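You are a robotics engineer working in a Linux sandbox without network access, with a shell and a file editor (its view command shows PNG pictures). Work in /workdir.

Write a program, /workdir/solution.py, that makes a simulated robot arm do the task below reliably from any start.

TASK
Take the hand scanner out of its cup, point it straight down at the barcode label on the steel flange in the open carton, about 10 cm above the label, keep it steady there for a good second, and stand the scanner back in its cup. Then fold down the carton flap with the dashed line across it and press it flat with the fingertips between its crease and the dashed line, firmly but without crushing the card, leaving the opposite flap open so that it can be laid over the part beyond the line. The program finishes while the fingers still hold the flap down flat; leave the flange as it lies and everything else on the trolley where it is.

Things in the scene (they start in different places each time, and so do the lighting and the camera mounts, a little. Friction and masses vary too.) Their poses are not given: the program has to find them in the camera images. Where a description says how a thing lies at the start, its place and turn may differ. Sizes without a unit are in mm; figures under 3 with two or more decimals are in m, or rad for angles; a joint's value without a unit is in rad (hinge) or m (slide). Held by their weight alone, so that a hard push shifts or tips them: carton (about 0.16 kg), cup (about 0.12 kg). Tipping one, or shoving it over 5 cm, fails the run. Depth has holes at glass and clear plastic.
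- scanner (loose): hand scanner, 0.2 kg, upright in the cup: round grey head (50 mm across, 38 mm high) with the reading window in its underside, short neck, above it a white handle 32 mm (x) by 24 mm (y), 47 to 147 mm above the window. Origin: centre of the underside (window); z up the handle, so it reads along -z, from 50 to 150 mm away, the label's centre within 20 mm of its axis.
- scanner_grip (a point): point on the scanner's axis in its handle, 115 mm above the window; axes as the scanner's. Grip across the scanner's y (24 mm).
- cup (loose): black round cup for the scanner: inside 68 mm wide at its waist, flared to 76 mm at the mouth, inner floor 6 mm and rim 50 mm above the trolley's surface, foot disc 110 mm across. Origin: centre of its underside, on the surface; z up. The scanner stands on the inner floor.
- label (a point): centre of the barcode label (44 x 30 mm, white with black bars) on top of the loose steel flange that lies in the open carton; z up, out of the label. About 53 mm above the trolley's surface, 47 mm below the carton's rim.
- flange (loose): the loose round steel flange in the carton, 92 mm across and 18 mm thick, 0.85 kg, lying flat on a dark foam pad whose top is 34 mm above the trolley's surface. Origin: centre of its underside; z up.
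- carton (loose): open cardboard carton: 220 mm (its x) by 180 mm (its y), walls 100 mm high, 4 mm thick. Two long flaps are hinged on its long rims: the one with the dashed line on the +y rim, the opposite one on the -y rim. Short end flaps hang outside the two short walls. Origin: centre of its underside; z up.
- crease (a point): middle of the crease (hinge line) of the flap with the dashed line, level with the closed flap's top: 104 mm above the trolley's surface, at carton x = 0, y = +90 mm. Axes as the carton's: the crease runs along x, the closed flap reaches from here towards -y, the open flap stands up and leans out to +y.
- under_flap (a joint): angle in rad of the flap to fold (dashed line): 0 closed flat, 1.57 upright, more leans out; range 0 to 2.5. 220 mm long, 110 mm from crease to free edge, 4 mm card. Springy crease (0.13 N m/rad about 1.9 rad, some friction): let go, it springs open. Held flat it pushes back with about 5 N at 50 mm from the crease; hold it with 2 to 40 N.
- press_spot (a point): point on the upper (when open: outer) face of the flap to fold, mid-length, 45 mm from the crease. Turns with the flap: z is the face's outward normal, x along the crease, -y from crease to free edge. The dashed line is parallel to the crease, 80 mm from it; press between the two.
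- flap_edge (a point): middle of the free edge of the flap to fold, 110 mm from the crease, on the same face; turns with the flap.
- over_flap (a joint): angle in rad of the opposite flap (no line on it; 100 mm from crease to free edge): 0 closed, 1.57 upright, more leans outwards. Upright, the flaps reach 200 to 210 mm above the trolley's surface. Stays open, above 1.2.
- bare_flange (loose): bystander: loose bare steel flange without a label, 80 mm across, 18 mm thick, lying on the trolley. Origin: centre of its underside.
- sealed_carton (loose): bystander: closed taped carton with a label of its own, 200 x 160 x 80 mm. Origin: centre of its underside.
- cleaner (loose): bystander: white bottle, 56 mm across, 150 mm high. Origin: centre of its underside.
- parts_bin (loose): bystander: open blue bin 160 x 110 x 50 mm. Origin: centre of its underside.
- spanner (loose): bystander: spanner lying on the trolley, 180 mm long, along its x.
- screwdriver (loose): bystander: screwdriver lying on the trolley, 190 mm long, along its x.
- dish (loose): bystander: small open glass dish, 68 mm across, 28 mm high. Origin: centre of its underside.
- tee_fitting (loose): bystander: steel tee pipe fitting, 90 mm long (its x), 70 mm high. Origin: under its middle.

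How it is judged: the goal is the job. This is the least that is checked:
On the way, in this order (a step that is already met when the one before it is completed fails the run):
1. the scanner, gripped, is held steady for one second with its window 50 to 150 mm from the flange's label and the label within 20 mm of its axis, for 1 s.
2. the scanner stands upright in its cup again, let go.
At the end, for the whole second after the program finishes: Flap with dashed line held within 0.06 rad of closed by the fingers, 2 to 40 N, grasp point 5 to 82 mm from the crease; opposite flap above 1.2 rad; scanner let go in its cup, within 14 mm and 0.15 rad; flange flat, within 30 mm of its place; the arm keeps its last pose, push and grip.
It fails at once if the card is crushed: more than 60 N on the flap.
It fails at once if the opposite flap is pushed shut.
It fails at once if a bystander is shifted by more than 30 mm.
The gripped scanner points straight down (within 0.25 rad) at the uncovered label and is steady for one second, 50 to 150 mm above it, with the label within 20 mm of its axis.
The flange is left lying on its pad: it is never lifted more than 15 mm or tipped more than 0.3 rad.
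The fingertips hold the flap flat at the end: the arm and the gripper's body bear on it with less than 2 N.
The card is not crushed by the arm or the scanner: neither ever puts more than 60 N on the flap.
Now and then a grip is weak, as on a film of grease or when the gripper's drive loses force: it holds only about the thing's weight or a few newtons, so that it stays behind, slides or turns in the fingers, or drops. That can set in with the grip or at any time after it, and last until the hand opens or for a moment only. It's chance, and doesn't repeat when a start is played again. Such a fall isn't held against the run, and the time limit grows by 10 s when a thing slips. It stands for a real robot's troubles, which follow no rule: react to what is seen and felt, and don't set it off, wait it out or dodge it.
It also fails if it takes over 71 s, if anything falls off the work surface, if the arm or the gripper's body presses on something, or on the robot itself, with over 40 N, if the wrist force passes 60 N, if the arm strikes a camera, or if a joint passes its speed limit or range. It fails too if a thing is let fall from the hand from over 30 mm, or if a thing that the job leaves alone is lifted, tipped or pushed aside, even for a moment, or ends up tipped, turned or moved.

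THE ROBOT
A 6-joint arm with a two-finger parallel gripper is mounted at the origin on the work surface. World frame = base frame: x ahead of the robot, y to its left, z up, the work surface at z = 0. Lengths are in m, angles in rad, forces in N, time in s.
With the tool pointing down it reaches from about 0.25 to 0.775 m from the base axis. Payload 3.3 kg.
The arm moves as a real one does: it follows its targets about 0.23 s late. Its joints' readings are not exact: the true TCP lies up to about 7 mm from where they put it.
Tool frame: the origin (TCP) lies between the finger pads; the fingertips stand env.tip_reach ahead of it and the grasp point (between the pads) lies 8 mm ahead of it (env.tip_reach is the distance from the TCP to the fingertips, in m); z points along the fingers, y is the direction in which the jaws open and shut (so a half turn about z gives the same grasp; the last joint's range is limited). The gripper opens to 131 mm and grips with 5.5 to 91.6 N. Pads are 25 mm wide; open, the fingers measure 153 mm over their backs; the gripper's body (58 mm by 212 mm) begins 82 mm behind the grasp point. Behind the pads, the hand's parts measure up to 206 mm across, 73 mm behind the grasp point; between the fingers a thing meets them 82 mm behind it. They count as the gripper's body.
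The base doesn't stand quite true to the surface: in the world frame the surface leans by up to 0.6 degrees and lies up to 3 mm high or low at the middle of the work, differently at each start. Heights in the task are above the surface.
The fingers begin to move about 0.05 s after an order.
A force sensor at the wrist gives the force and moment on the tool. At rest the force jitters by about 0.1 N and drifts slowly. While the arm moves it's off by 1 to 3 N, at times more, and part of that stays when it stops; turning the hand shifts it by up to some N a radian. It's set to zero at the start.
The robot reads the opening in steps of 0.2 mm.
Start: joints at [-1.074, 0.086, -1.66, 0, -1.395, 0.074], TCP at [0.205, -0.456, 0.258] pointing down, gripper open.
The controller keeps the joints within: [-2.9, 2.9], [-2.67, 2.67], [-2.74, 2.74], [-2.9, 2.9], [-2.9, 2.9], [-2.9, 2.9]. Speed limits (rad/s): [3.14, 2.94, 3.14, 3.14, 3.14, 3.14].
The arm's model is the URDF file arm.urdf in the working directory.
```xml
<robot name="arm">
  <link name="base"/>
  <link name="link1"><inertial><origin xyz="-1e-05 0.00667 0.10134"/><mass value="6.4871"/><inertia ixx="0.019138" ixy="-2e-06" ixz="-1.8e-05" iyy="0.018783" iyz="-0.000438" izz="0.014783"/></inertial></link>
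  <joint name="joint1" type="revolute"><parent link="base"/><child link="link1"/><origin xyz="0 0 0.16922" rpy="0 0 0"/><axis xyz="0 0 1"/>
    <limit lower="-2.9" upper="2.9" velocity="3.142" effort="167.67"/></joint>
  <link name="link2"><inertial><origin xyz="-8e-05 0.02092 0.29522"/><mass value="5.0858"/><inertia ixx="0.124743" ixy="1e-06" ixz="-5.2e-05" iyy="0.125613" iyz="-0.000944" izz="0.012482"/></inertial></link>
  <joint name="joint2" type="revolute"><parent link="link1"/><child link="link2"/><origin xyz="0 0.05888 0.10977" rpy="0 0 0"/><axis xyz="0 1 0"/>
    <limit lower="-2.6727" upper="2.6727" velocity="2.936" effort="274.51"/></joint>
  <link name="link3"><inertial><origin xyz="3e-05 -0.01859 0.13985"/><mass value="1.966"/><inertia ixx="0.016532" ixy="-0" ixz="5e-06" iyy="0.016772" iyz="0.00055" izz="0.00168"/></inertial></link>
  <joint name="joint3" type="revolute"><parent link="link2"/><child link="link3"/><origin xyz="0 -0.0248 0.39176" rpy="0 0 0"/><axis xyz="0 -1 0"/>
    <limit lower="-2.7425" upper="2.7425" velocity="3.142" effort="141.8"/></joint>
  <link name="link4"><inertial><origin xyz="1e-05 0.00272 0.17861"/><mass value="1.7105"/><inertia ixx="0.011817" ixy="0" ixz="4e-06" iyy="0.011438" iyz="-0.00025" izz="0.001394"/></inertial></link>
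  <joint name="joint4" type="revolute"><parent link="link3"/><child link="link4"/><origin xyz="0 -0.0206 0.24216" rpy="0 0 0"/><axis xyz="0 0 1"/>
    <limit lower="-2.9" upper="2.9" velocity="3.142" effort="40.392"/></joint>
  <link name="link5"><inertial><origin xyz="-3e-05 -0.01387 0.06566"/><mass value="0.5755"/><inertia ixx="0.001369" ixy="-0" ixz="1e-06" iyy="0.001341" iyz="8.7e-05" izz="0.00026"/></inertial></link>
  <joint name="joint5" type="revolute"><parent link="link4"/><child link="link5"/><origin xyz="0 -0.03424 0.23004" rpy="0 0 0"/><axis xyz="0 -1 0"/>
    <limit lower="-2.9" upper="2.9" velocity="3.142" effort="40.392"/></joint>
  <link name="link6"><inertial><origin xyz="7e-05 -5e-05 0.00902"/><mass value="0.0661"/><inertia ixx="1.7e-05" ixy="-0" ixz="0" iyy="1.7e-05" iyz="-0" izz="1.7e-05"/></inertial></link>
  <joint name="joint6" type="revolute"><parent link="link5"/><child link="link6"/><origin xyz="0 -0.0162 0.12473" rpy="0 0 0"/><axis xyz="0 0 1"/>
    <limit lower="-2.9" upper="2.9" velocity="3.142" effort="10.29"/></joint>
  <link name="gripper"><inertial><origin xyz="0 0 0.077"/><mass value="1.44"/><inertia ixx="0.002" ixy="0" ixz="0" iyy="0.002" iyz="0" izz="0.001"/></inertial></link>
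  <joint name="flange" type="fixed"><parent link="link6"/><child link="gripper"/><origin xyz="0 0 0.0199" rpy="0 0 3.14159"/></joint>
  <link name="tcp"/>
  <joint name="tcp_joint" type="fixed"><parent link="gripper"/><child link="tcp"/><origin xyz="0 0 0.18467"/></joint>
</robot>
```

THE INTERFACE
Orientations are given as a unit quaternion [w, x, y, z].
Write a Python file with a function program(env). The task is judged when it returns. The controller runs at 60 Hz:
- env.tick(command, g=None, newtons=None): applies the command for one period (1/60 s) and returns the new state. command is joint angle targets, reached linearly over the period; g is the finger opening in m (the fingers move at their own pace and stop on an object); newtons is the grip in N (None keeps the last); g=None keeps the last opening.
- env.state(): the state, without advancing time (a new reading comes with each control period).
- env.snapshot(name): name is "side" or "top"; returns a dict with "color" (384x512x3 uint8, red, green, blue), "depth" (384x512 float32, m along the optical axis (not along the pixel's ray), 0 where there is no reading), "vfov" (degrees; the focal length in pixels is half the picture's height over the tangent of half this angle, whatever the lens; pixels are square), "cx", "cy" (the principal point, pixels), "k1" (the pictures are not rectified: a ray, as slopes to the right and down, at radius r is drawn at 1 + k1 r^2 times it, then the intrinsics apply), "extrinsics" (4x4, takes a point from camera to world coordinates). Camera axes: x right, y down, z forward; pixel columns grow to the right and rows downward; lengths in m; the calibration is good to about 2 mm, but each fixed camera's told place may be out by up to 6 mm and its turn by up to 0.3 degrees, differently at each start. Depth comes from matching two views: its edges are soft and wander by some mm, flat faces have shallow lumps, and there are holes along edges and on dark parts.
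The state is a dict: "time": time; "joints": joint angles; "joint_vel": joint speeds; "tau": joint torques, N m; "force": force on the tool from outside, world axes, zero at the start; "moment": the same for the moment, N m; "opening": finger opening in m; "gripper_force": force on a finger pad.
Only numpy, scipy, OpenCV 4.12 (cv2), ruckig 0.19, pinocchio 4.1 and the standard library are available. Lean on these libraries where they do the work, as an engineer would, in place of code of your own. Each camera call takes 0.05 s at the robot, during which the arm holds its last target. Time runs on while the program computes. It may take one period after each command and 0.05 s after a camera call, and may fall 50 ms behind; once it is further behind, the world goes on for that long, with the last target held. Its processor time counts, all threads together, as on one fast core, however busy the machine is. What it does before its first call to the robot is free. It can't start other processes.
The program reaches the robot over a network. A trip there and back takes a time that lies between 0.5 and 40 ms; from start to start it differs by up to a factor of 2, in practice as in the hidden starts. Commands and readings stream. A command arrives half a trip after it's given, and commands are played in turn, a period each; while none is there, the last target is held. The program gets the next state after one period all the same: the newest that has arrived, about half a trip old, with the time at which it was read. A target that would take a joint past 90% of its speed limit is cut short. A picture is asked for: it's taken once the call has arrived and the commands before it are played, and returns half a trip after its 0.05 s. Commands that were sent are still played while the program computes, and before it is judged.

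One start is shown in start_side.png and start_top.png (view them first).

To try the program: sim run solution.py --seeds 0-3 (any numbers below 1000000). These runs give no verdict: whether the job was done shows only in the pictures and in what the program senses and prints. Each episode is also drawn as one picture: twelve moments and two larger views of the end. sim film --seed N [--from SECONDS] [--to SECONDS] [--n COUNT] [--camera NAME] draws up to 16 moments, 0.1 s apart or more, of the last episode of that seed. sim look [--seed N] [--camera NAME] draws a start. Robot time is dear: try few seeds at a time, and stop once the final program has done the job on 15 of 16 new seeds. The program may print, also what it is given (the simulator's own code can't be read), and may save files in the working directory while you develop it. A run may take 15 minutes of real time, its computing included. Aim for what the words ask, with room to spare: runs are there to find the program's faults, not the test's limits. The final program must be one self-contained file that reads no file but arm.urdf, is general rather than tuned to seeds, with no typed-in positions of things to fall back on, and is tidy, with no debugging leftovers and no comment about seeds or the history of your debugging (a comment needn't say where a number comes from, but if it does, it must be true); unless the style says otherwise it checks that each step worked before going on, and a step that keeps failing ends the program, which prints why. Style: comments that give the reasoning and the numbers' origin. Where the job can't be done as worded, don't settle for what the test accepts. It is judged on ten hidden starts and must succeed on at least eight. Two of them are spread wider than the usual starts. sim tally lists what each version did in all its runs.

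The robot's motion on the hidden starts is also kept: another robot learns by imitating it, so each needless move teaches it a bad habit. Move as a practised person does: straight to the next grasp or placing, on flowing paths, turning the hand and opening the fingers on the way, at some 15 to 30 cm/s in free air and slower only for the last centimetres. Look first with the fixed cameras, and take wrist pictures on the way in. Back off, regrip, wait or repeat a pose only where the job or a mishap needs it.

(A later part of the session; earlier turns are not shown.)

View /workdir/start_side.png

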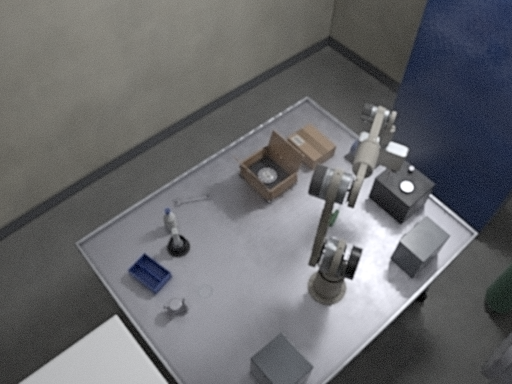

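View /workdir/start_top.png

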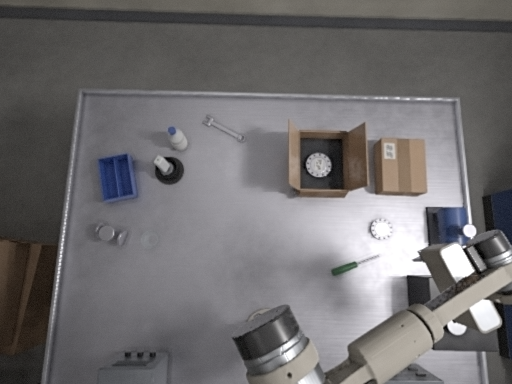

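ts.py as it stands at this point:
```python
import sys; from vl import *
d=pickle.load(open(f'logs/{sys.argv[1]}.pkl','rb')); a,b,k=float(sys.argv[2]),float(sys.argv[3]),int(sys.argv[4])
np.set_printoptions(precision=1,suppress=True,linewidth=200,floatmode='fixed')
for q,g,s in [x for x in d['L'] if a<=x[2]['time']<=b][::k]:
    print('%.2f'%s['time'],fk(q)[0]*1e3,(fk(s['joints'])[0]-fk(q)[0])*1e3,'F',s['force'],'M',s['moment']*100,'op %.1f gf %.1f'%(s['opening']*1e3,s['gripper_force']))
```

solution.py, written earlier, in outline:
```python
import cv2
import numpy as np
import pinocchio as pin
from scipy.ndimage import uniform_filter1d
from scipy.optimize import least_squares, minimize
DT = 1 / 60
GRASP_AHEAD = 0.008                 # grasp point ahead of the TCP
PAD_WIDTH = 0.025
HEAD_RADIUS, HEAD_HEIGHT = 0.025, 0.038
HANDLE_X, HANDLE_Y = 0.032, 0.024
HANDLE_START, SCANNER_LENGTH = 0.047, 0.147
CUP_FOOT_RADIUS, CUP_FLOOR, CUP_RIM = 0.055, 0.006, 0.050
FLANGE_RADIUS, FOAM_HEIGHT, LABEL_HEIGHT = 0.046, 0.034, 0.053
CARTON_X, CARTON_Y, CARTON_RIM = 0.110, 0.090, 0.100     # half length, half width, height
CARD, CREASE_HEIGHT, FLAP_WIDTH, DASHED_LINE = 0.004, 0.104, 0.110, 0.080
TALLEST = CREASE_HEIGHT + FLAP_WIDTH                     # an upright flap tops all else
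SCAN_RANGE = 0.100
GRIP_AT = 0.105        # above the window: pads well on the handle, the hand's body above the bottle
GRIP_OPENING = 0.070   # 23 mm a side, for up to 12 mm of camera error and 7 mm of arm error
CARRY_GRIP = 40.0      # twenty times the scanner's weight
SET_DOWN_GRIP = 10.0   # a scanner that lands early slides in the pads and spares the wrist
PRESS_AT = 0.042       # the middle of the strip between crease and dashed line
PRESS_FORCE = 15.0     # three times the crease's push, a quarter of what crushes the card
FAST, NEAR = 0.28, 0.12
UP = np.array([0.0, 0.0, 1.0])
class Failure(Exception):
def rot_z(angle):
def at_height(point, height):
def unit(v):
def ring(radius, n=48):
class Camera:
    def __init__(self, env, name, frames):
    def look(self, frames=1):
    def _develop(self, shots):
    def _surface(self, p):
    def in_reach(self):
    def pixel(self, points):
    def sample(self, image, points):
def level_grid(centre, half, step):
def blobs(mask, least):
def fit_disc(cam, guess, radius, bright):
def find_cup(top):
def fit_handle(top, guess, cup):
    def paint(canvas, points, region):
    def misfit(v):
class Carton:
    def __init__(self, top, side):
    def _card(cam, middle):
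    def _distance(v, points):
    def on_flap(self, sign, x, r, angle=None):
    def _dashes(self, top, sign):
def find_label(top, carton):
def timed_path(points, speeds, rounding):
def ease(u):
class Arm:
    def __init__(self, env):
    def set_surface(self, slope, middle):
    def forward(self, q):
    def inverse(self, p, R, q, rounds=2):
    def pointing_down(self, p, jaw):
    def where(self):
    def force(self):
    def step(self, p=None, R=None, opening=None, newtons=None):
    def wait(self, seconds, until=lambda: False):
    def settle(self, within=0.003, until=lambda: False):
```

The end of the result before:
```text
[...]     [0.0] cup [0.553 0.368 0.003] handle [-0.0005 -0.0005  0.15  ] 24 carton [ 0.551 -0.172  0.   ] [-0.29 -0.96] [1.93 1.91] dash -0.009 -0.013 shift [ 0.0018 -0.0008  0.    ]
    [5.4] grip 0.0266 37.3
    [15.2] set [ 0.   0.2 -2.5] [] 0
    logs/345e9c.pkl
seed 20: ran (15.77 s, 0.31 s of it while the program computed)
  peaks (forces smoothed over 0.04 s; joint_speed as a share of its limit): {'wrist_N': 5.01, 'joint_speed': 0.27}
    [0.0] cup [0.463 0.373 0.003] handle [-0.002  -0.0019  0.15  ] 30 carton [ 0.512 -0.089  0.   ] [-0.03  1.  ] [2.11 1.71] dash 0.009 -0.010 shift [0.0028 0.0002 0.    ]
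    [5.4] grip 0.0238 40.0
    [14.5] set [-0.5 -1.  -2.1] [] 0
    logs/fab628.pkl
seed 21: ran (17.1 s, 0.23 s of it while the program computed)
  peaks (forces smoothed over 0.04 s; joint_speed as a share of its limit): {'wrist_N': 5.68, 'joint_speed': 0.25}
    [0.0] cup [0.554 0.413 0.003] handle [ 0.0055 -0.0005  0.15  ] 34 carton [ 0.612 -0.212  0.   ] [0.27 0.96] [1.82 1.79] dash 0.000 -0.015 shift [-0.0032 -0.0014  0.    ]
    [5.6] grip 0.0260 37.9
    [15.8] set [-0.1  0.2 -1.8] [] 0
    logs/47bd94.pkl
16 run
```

```bash
cd /workdir; cat > off.py <<'E'
import pickle,glob,os,numpy as np,cv2
SEEDS=dict(zip(range(22),'68fc1c 009113 1589ed 504742 d1ab02 af05df 5d2c2e d85648 40c335 cf50f9 365ac8 7fa6f8 11c538 1f3b20 11e142 5e690d 473693 9d5de5 ae9ae9 345e9c fab628 47bd94'.split()))
class Replay:
    tip_reach=.019
    def __init__(s,h):
        s.log=pickle.load(open(f'logs/{SEEDS.get(h,h)}.pkl','rb')); s.d={n:[x for t,m,x,_ in s.log['S'] if m==n] for n in('top','side')}
    def snapshot(s,n): return s.d[n].pop(0)
    def state(s): return s.log['L'][0][2]
E
cat > v6.py <<'E'
from off import *; from solution import *
B=[]
for i in range(12,22):
    e=Replay(i); t=Camera(e,'top',3); s=Camera(e,'side',1); c=Carton(t,s)
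    if c.axes[1,1]<0: c.axes=c.axes@rot_z(np.pi); c.angle={1:c.angle[-1],-1:c.angle[1]}
    row=[]
    for sg in(1,-1):
        P=c.on_flap(sg,np.arange(-.13,.13,.001),np.arange(.13,-.01,-.001)[:,None])
        im=t.sample(t.grey,P); im=np.clip((im/np.median(im[30:110,40:220])-1)*400+128,0,255).astype(np.uint8)
        for rr in (80,100,110): cv2.line(im,(0,130-rr),(15,130-rr),0)
        row.append(im)
    u,v=t.pixel(c.origin+.1*UP).astype(int); row.append(cv2.resize(t.grey[v-55:v+55,u-70:u+70],(178,140)).astype(np.uint8))
    B.append(np.hstack(row))
cv2.imwrite('pics/b.png',np.hstack([np.vstack(B[:5]),np.vstack(B[5:])]))
E
python3 v6.py; python3 ts.py 40c335 5.4 15 20;python3 ts.py 345e9c 5.1 6.5 4
```

View /workdir/pics/b.png

```text
5.40 [486.0 417.0 110.9] [0.2 0.3 1.1] F [ 0.8 -0.2 -0.1] M [ 0.6  0.4 -1.3] op 44.6 gf 0.0
5.73 [486.0 417.0 113.6] [-0.1  0.1 -2.8] F [ 0.7  0.2 -1.6] M [ 0.6  2.4 -0.4] op 23.8 gf 26.8
6.07 [486.0 417.0 168.6] [ -2.4  -2.1 -46.0] F [-0.3 -0.8 -3.7] M [-0.8  2.0 -1.2] op 23.8 gf 25.4
6.40 [486.1 415.2 242.5] [ -0.1   2.0 -50.5] F [ 1.2 -0.2 -2.4] M [-0.3  0.2 -1.2] op 23.8 gf 25.4
6.73 [487.7 390.5 316.6] [ -2.9  22.1 -50.5] F [ 1.3  0.5 -1.6] M [ 5.9  0.9 -0.7] op 23.8 gf 25.4
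7.07 [492.3 316.9 357.7] [ -4.0  54.9 -24.4] F [ 1.6  1.0 -3.2] M [ 6.6  5.7 -1.2] op 23.8 gf 25.4
7.40 [498.1 224.0 359.0] [-2.7 63.6  1.1] F [-0.7  0.2 -2.4] M [ 1.7  0.7 -1.1] op 23.8 gf 25.4
7.73 [504.0 130.9 359.0] [-4.1 63.1  2.6] F [ 0.9  0.6 -1.0] M [ 0.0  0.4 -2.4] op 23.8 gf 25.4
8.07 [509.8  37.7 359.1] [-4.0 63.5  2.6] F [ 0.5  0.9 -2.1] M [-0.1 -0.3 -0.3] op 23.8 gf 25.4
8.40 [515.0 -44.7 340.0] [-3.1 53.8 21.1] F [ 1.4 -0.3 -1.3] M [-3.6 -0.3 -2.2] op 23.8 gf 25.4
8.73 [516.1 -63.0 277.3] [-0.5 11.4 46.6] F [ 0.9  0.4 -1.5] M [-9.1  1.6 -0.9] op 23.8 gf 25.4
9.07 [516.1 -63.0 258.2] [-0.2  1.4 13.6] F [ 1.3 -0.1 -1.8] M [-0.3  1.0 -1.0] op 23.8 gf 25.4
9.46 [516.1 -63.0 258.2] [0.2 0.2 1.2] F [ 0.6  0.3 -1.6] M [-0.2 -0.1 -2.2] op 23.8 gf 25.4
9.79 [516.1 -63.0 258.2] [0.0 0.0 0.2] F [ 0.8  0.2 -1.4] M [ 0.3 -0.1 -0.0] op 23.8 gf 25.4
10.12 [516.1 -63.0 258.2] [0.0 0.0 0.0] F [ 0.7  0.2 -1.5] M [ 0.5 -0.1 -1.6] op 23.8 gf 25.4
10.46 [516.1 -63.0 258.2] [ 0.0  0.0 -0.0] F [ 0.7  0.2 -1.5] M [ 0.5 -0.5 -1.5] op 23.8 gf 25.4
10.79 [516.1 -63.0 261.9] [-0.0  0.0 -3.7] F [ 0.8  0.2 -1.4] M [-0.5 -0.1 -1.5] op 23.8 gf 25.4
11.12 [515.7 -56.5 320.4] [ -0.5  -6.4 -46.2] F [ 0.7 -0.4 -3.1] M [-0.8 -0.8 -1.7] op 23.8 gf 25.4
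11.46 [511.3  13.8 359.1] [  4.8 -53.9 -21.5] F [ 1.4 -1.1 -0.8] M [-12.1  -1.2  -1.0] op 23.8 gf 25.4
11.79 [505.5 107.0 359.1] [  5.9 -65.0  -2.8] F [ 1.1 -0.9 -0.8] M [-0.5 -0.4 -1.7] op 23.8 gf 25.4
12.12 [499.6 200.1 359.0] [  6.0 -65.6   1.4] F [ 0.2  1.3 -1.4] M [-0.7  0.7 -0.9] op 23.8 gf 25.4
12.46 [493.8 293.3 358.9] [  6.5 -65.7   1.6] F [ 1.7 -0.4 -0.4] M [ 0.4  0.3 -1.0] op 23.8 gf 25.4
12.79 [488.4 378.1 340.9] [  6.8 -58.4  17.0] F [ 1.5 -0.1 -0.1] M [2.0 0.2 0.1] op 23.8 gf 25.4
13.12 [486.1 415.9 279.2] [  3.7 -23.7  43.9] F [ 1.9  1.1 -1.5] M [ 7.5  0.2 -2.2] op 23.8 gf 25.4
13.46 [486.0 417.0 212.2] [ 2.3 -1.6 47.2] F [ 0.4  0.3 -1.3] M [ 0.8  1.7 -0.6] op 23.8 gf 25.4
13.79 [486.0 417.0 157.5] [ 2.3 -0.2 36.3] F [ 0.8  0.5 -1.4] M [-0.8  0.9 -0.6] op 23.8 gf 25.4
14.12 [486.0 417.0 130.4] [ 0.9 -0.0 19.8] F [ 0.5  0.3 -1.4] M [-1.0  1.2 -1.0] op 23.8 gf 25.4
14.46 [486.0 417.0 113.6] [0.0 0.0 9.9] F [ 1.0  0.5 -1.8] M [-0.0 -0.7 -1.2] op 23.8 gf 25.4
14.79 [486.0 417.0 110.9] [0.0 0.1 1.6] F [ 0.9  0.3 -1.9] M [-0.3  1.7 -0.6] op 23.8 gf 25.4
5.11 [554.3 366.5 112.8] [0.0 0.0 1.8] F [-0.2  0.1 -0.3] M [ 0.8  0.5 -0.1] op 69.2 gf 0.0
5.17 [554.3 366.5 112.8] [0.2 0.2 1.4] F [-0.1 -0.0 -0.1] M [-0.1  0.0 -0.1] op 59.0 gf 0.0
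5.24 [554.3 366.5 112.8] [0.3 0.2 1.1] F [-0.1  0.2  0.1] M [ 0.2  0.8 -0.5] op 44.6 gf 0.0
5.31 [554.3 366.5 112.8] [0.2 0.2 0.9] F [-0.1  0.3  0.1] M [-0.1  1.6 -0.7] op 29.3 gf 0.0
5.38 [554.3 366.5 112.8] [0.2 0.2 0.8] F [-0.6 -0.0  4.1] M [ 7.3 23.6  2.4] op 26.6 gf 37.3
5.44 [554.3 366.5 112.9] [0.2 0.2 0.8] F [-0.6  0.0  4.1] M [ 6.0 23.6  3.1] op 26.6 gf 37.3
5.51 [554.3 366.5 113.7] [ 0.2  0.2 -0.0] F [-0.7 -0.1  4.1] M [ 6.7 23.1  2.7] op 26.6 gf 37.3
5.58 [554.3 366.5 116.5] [ 0.2  0.3 -2.9] F [-0.6  0.0  4.0] M [ 6.5 21.9  2.4] op 26.6 gf 37.3
5.64 [554.3 366.5 122.6] [ 0.2  0.2 -8.9] F [-0.6  0.1  4.0] M [ 6.3 22.6  1.8] op 26.6 gf 37.3
5.71 [554.3 366.5 132.3] [  0.2   0.3 -18.7] F [-0.6 -0.0  4.0] M [ 7.2 22.5  2.8] op 26.6 gf 37.3
5.78 [554.3 366.5 145.2] [ -0.6  -0.3 -31.4] F [-0.2  0.1 -4.2] M [ 1.5 -5.4  1.1] op 26.6 gf 37.4
5.84 [554.3 366.5 159.6] [ -2.7  -1.9 -42.6] F [-1.0 -0.1 -3.9] M [-4.6  3.9 -0.1] op 26.6 gf 37.4
5.91 [554.3 366.5 174.2] [ -2.8  -2.0 -48.5] F [-2.1  1.0 -4.1] M [-0.1  1.7 -0.2] op 26.6 gf 37.4
5.97 [554.3 366.5 188.9] [ -1.6  -1.1 -49.8] F [-0.7  1.0 -1.8] M [ 2.6 -4.1  0.1] op 26.6 gf 37.4
6.04 [554.3 366.5 203.6] [ -0.5  -0.3 -49.9] F [-0.4  0.1 -2.9] M [ 3.6 -6.2  0.0] op 26.6 gf 37.4
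6.11 [554.3 366.4 218.3] [ -0.1   0.2 -50.2] F [-0.3 -0.2 -3.5] M [ 2.3 -4.1  2.4] op 26.6 gf 37.4
6.17 [554.3 365.7 233.2] [ -0.1   0.9 -50.9] F [-0.2  0.8 -3.5] M [ 1.2 -2.5 -0.3] op 26.6 gf 37.4
6.24 [554.4 364.3 248.2] [ -0.1   2.3 -51.6] F [-0.2  0.1 -2.8] M [ 0.8 -2.0 -0.8] op 26.6 gf 37.4
6.31 [554.5 362.0 263.3] [ -0.3   4.6 -52.2] F [-0.6 -1.0 -2.9] M [ 1.9 -2.6  0.6] op 26.6 gf 37.4
6.38 [554.8 358.4 278.4] [ -0.8   8.0 -52.6] F [ 0.3 -1.0 -2.5] M [ 2.5 -3.5  0.7] op 26.6 gf 37.4
6.44 [555.1 353.4 293.4] [ -1.6  12.7 -52.7] F [-0.4  0.3 -2.3] M [ 7.0 -1.2  0.2] op 26.6 gf 37.4
```

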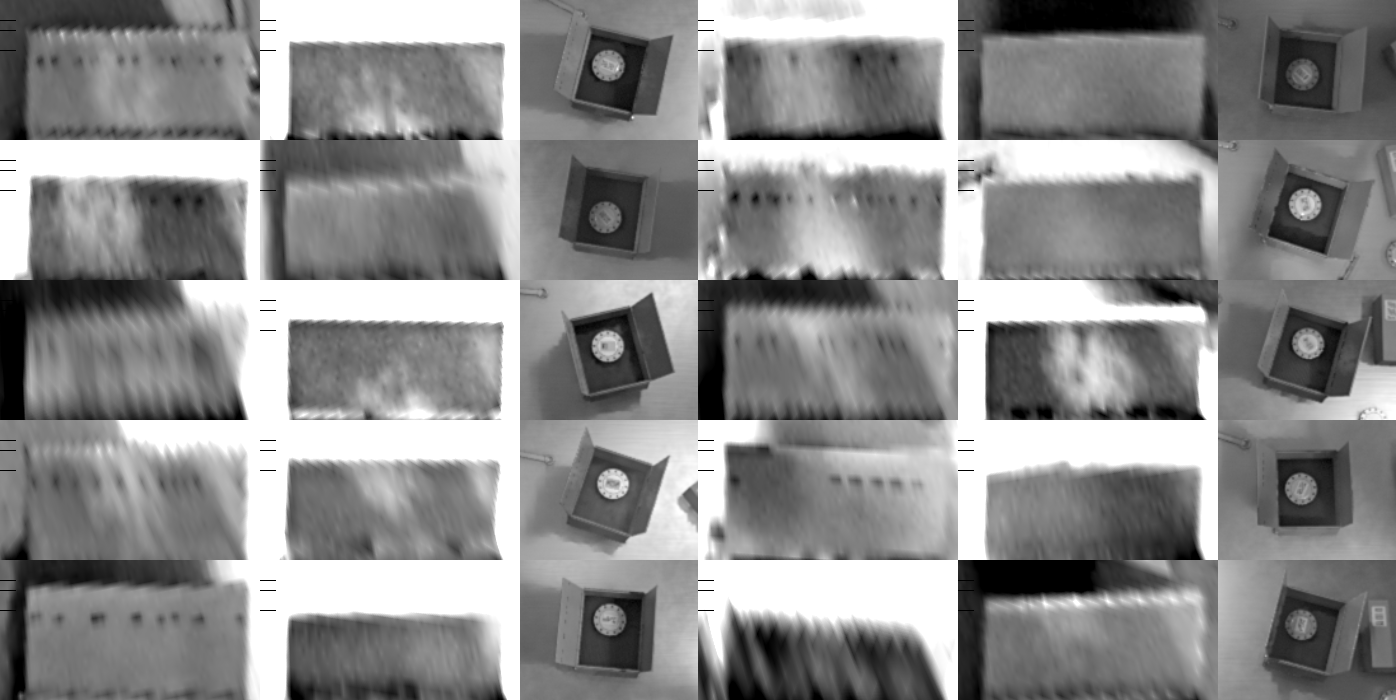

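```bash
cd /workdir; cat > v7.py <<'E'
from off import *; from solution import *
import sys
for i in list(range(22))+sys.argv[1:]:
    e=Replay(i); t=Camera(e,'top',3); s=Camera(e,'side',1); c=Carton(t,s)
    if c.axes[1,1]<0: c.axes=c.axes@rot_z(np.pi); c.angle={1:c.angle[-1],-1:c.angle[1]}
    out=[]
    for sg in(1,-1):
        x=np.arange(-.1,.1,.001); r=np.arange(.03,.125,.001)
        P=c.on_flap(sg,x,r[:,None])
        normal = unit(np.cross(P[-1, 0] - P[0, 0], c.axes[:, 0])); face=abs(normal @ unit(t.eye - P.mean((0, 1))))
        g=np.log(t.sample(t.grey,P)+5).astype(np.float32)
        b=t.sample(t.brown,P).mean(1); edge=np.argmax(b<.6*np.median(b[:30])) or len(r)-1
        # dark spots: darker than both sides along the line
        bh=cv2.morphologyEx(g,cv2.MORPH_BLACKHAT,np.ones((1,17),np.uint8))
        sp=np.percentile(bh,90,axis=1); ms=bh.mean(1)
        lo,hi=28,max(30,min(52,edge-16))
        k=lo+ms[lo:hi].argmax()
        out.append('face %.2f edge %3d  p90 %.3f  mean %.3f at %d base %.3f diff %.3f'%(face,30+edge,sp[lo:hi].max(),ms[k],30+k,np.median(ms[:22]),ms[k]-np.median(ms[:22])))
    print('%6s'%i,' | '.join(out))
E
python3 v7.py
```

```text
     0 face 0.63 edge 100  p90 0.108  mean 0.044 at 74 base 0.011 diff 0.034 | face 0.48 edge  94  p90 0.012  mean 0.004 at 71 base 0.004 diff 0.000
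     1 face 0.07 edge 124  p90 0.067  mean 0.024 at 58 base 0.029 diff -0.005 | face 0.55 edge  94  p90 0.009  mean 0.003 at 76 base 0.002 diff 0.001
     2 face 0.49 edge  99  p90 0.092  mean 0.035 at 72 base 0.007 diff 0.028 | face 0.71 edge 106  p90 0.014  mean 0.005 at 69 base 0.004 diff 0.002
     3 face 0.23 edge  70  p90 0.022  mean 0.008 at 59 base 0.008 diff -0.000 | face 0.66 edge  94  p90 0.009  mean 0.003 at 61 base 0.003 diff 0.000
     4 face 0.56 edge 103  p90 0.126  mean 0.047 at 73 base 0.003 diff 0.044 | face 0.72 edge  99  p90 0.011  mean 0.004 at 78 base 0.003 diff 0.001
     5 face 0.33 edge  92  p90 0.108  mean 0.035 at 67 base 0.007 diff 0.027 | face 0.50 edge  96  p90 0.014  mean 0.004 at 65 base 0.003 diff 0.001
     6 face 0.21 edge  69  p90 0.017  mean 0.006 at 59 base 0.007 diff -0.001 | face 0.42 edge  92  p90 0.044  mean 0.012 at 69 base 0.007 diff 0.006
     7 face 0.56 edge  97  p90 0.110  mean 0.036 at 71 base 0.004 diff 0.032 | face 0.67 edge  95  p90 0.009  mean 0.003 at 71 base 0.003 diff 0.000
     8 face 0.22 edge  96  p90 0.054  mean 0.017 at 59 base 0.006 diff 0.011 | face 0.62 edge  91  p90 0.020  mean 0.009 at 63 base 0.005 diff 0.004
     9 face 0.21 edge  82  p90 0.065  mean 0.022 at 58 base 0.008 diff 0.014 | face 0.69 edge  99  p90 0.012  mean 0.005 at 73 base 0.003 diff 0.001
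    10 face 0.17 edge  98  p90 0.055  mean 0.016 at 58 base 0.006 diff 0.010 | face 0.63 edge 104  p90 0.013  mean 0.006 at 81 base 0.003 diff 0.002
    11 face 0.46 edge 102  p90 0.108  mean 0.038 at 70 base 0.008 diff 0.030 | face 0.53 edge  90  p90 0.036  mean 0.011 at 73 base 0.007 diff 0.005
    12 face 0.48 edge 101  p90 0.109  mean 0.034 at 70 base 0.003 diff 0.031 | face 0.62 edge  90  p90 0.027  mean 0.010 at 65 base 0.010 diff 0.000
    13 face 0.42 edge  98  p90 0.079  mean 0.023 at 70 base 0.009 diff 0.014 | face 0.32 edge  92  p90 0.019  mean 0.006 at 75 base 0.004 diff 0.003
    14 face 0.18 edge 108  p90 0.061  mean 0.018 at 62 base 0.006 diff 0.012 | face 0.66 edge  91  p90 0.029  mean 0.010 at 59 base 0.009 diff 0.001
    15 face 0.31 edge  99  p90 0.068  mean 0.021 at 69 base 0.005 diff 0.016 | face 0.37 edge  94  p90 0.021  mean 0.007 at 77 base 0.005 diff 0.002
    16 face 0.50 edge 106  p90 0.116  mean 0.034 at 72 base 0.002 diff 0.032 | face 0.36 edge  80  p90 0.027  mean 0.011 at 61 base 0.008 diff 0.003
    17 face 0.37 edge 101  p90 0.084  mean 0.021 at 71 base 0.004 diff 0.016 | face 0.61 edge 100  p90 0.014  mean 0.005 at 65 base 0.004 diff 0.002
    18 face 0.47 edge 101  p90 0.107  mean 0.041 at 71 base 0.003 diff 0.038 | face 0.62 edge  93  p90 0.011  mean 0.004 at 70 base 0.002 diff 0.002
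    19 face 0.32 edge 103  p90 0.056  mean 0.017 at 68 base 0.005 diff 0.012 | face 0.52 edge  93  p90 0.043  mean 0.014 at 61 base 0.012 diff 0.002
    20 face 0.48 edge 101  p90 0.106  mean 0.032 at 70 base 0.003 diff 0.030 | face 0.36 edge  86  p90 0.023  mean 0.008 at 61 base 0.007 diff 0.002
    21 face 0.16 edge  76  p90 0.102  mean 0.033 at 59 base 0.020 diff 0.012 | face 0.44 edge 124  p90 0.018  mean 0.007 at 81 base 0.004 diff 0.003
```

```bash
cd /workdir; cat > v8.py <<'E'
from off import *; from solution import *
import sys
B=[]
for i in (sys.argv[1:] or range(6,22)):
    e=Replay(i); t=Camera(e,'top',3); s=Camera(e,'side',1); c=Carton(t,s); lab=find_label(t,c); s.look()
    L=lab+c.side_shift; u,v=s.pixel(L+.12*UP).astype(int); H=28; k=6
    im=cv2.resize(np.clip(s.rgb[v-H:v+H,u-H:u+H,::-1]*1.3,0,255).astype(np.uint8),None,fx=k,fy=k,interpolation=cv2.INTER_CUBIC)
    def dr(P,col):
        for p in s.pixel(P): cv2.circle(im,tuple(((p-[u-H,v-H]+.5)*k).astype(int)),1,col,-1)
    dr(L+ring(.046,24),(0,255,0)); dr(L+.1*UP+ring(.025,16),(0,0,255)); dr(L+.138*UP+ring(.025,16),(0,255,255)); dr(L+np.linspace(.15,.205,5)[:,None]*UP,(255,0,0))
    cv2.putText(im,str(i),(5,20),0,.7,(0,255,255),2); B.append(im)
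B+=[B[0]*0]*(-len(B)%4)
cv2.imwrite('pics/b.png',np.vstack([np.hstack(B[i:i+4]) for i in range(0,len(B),4)]))
E
python3 v8.py
```

View /workdir/pics/b.png

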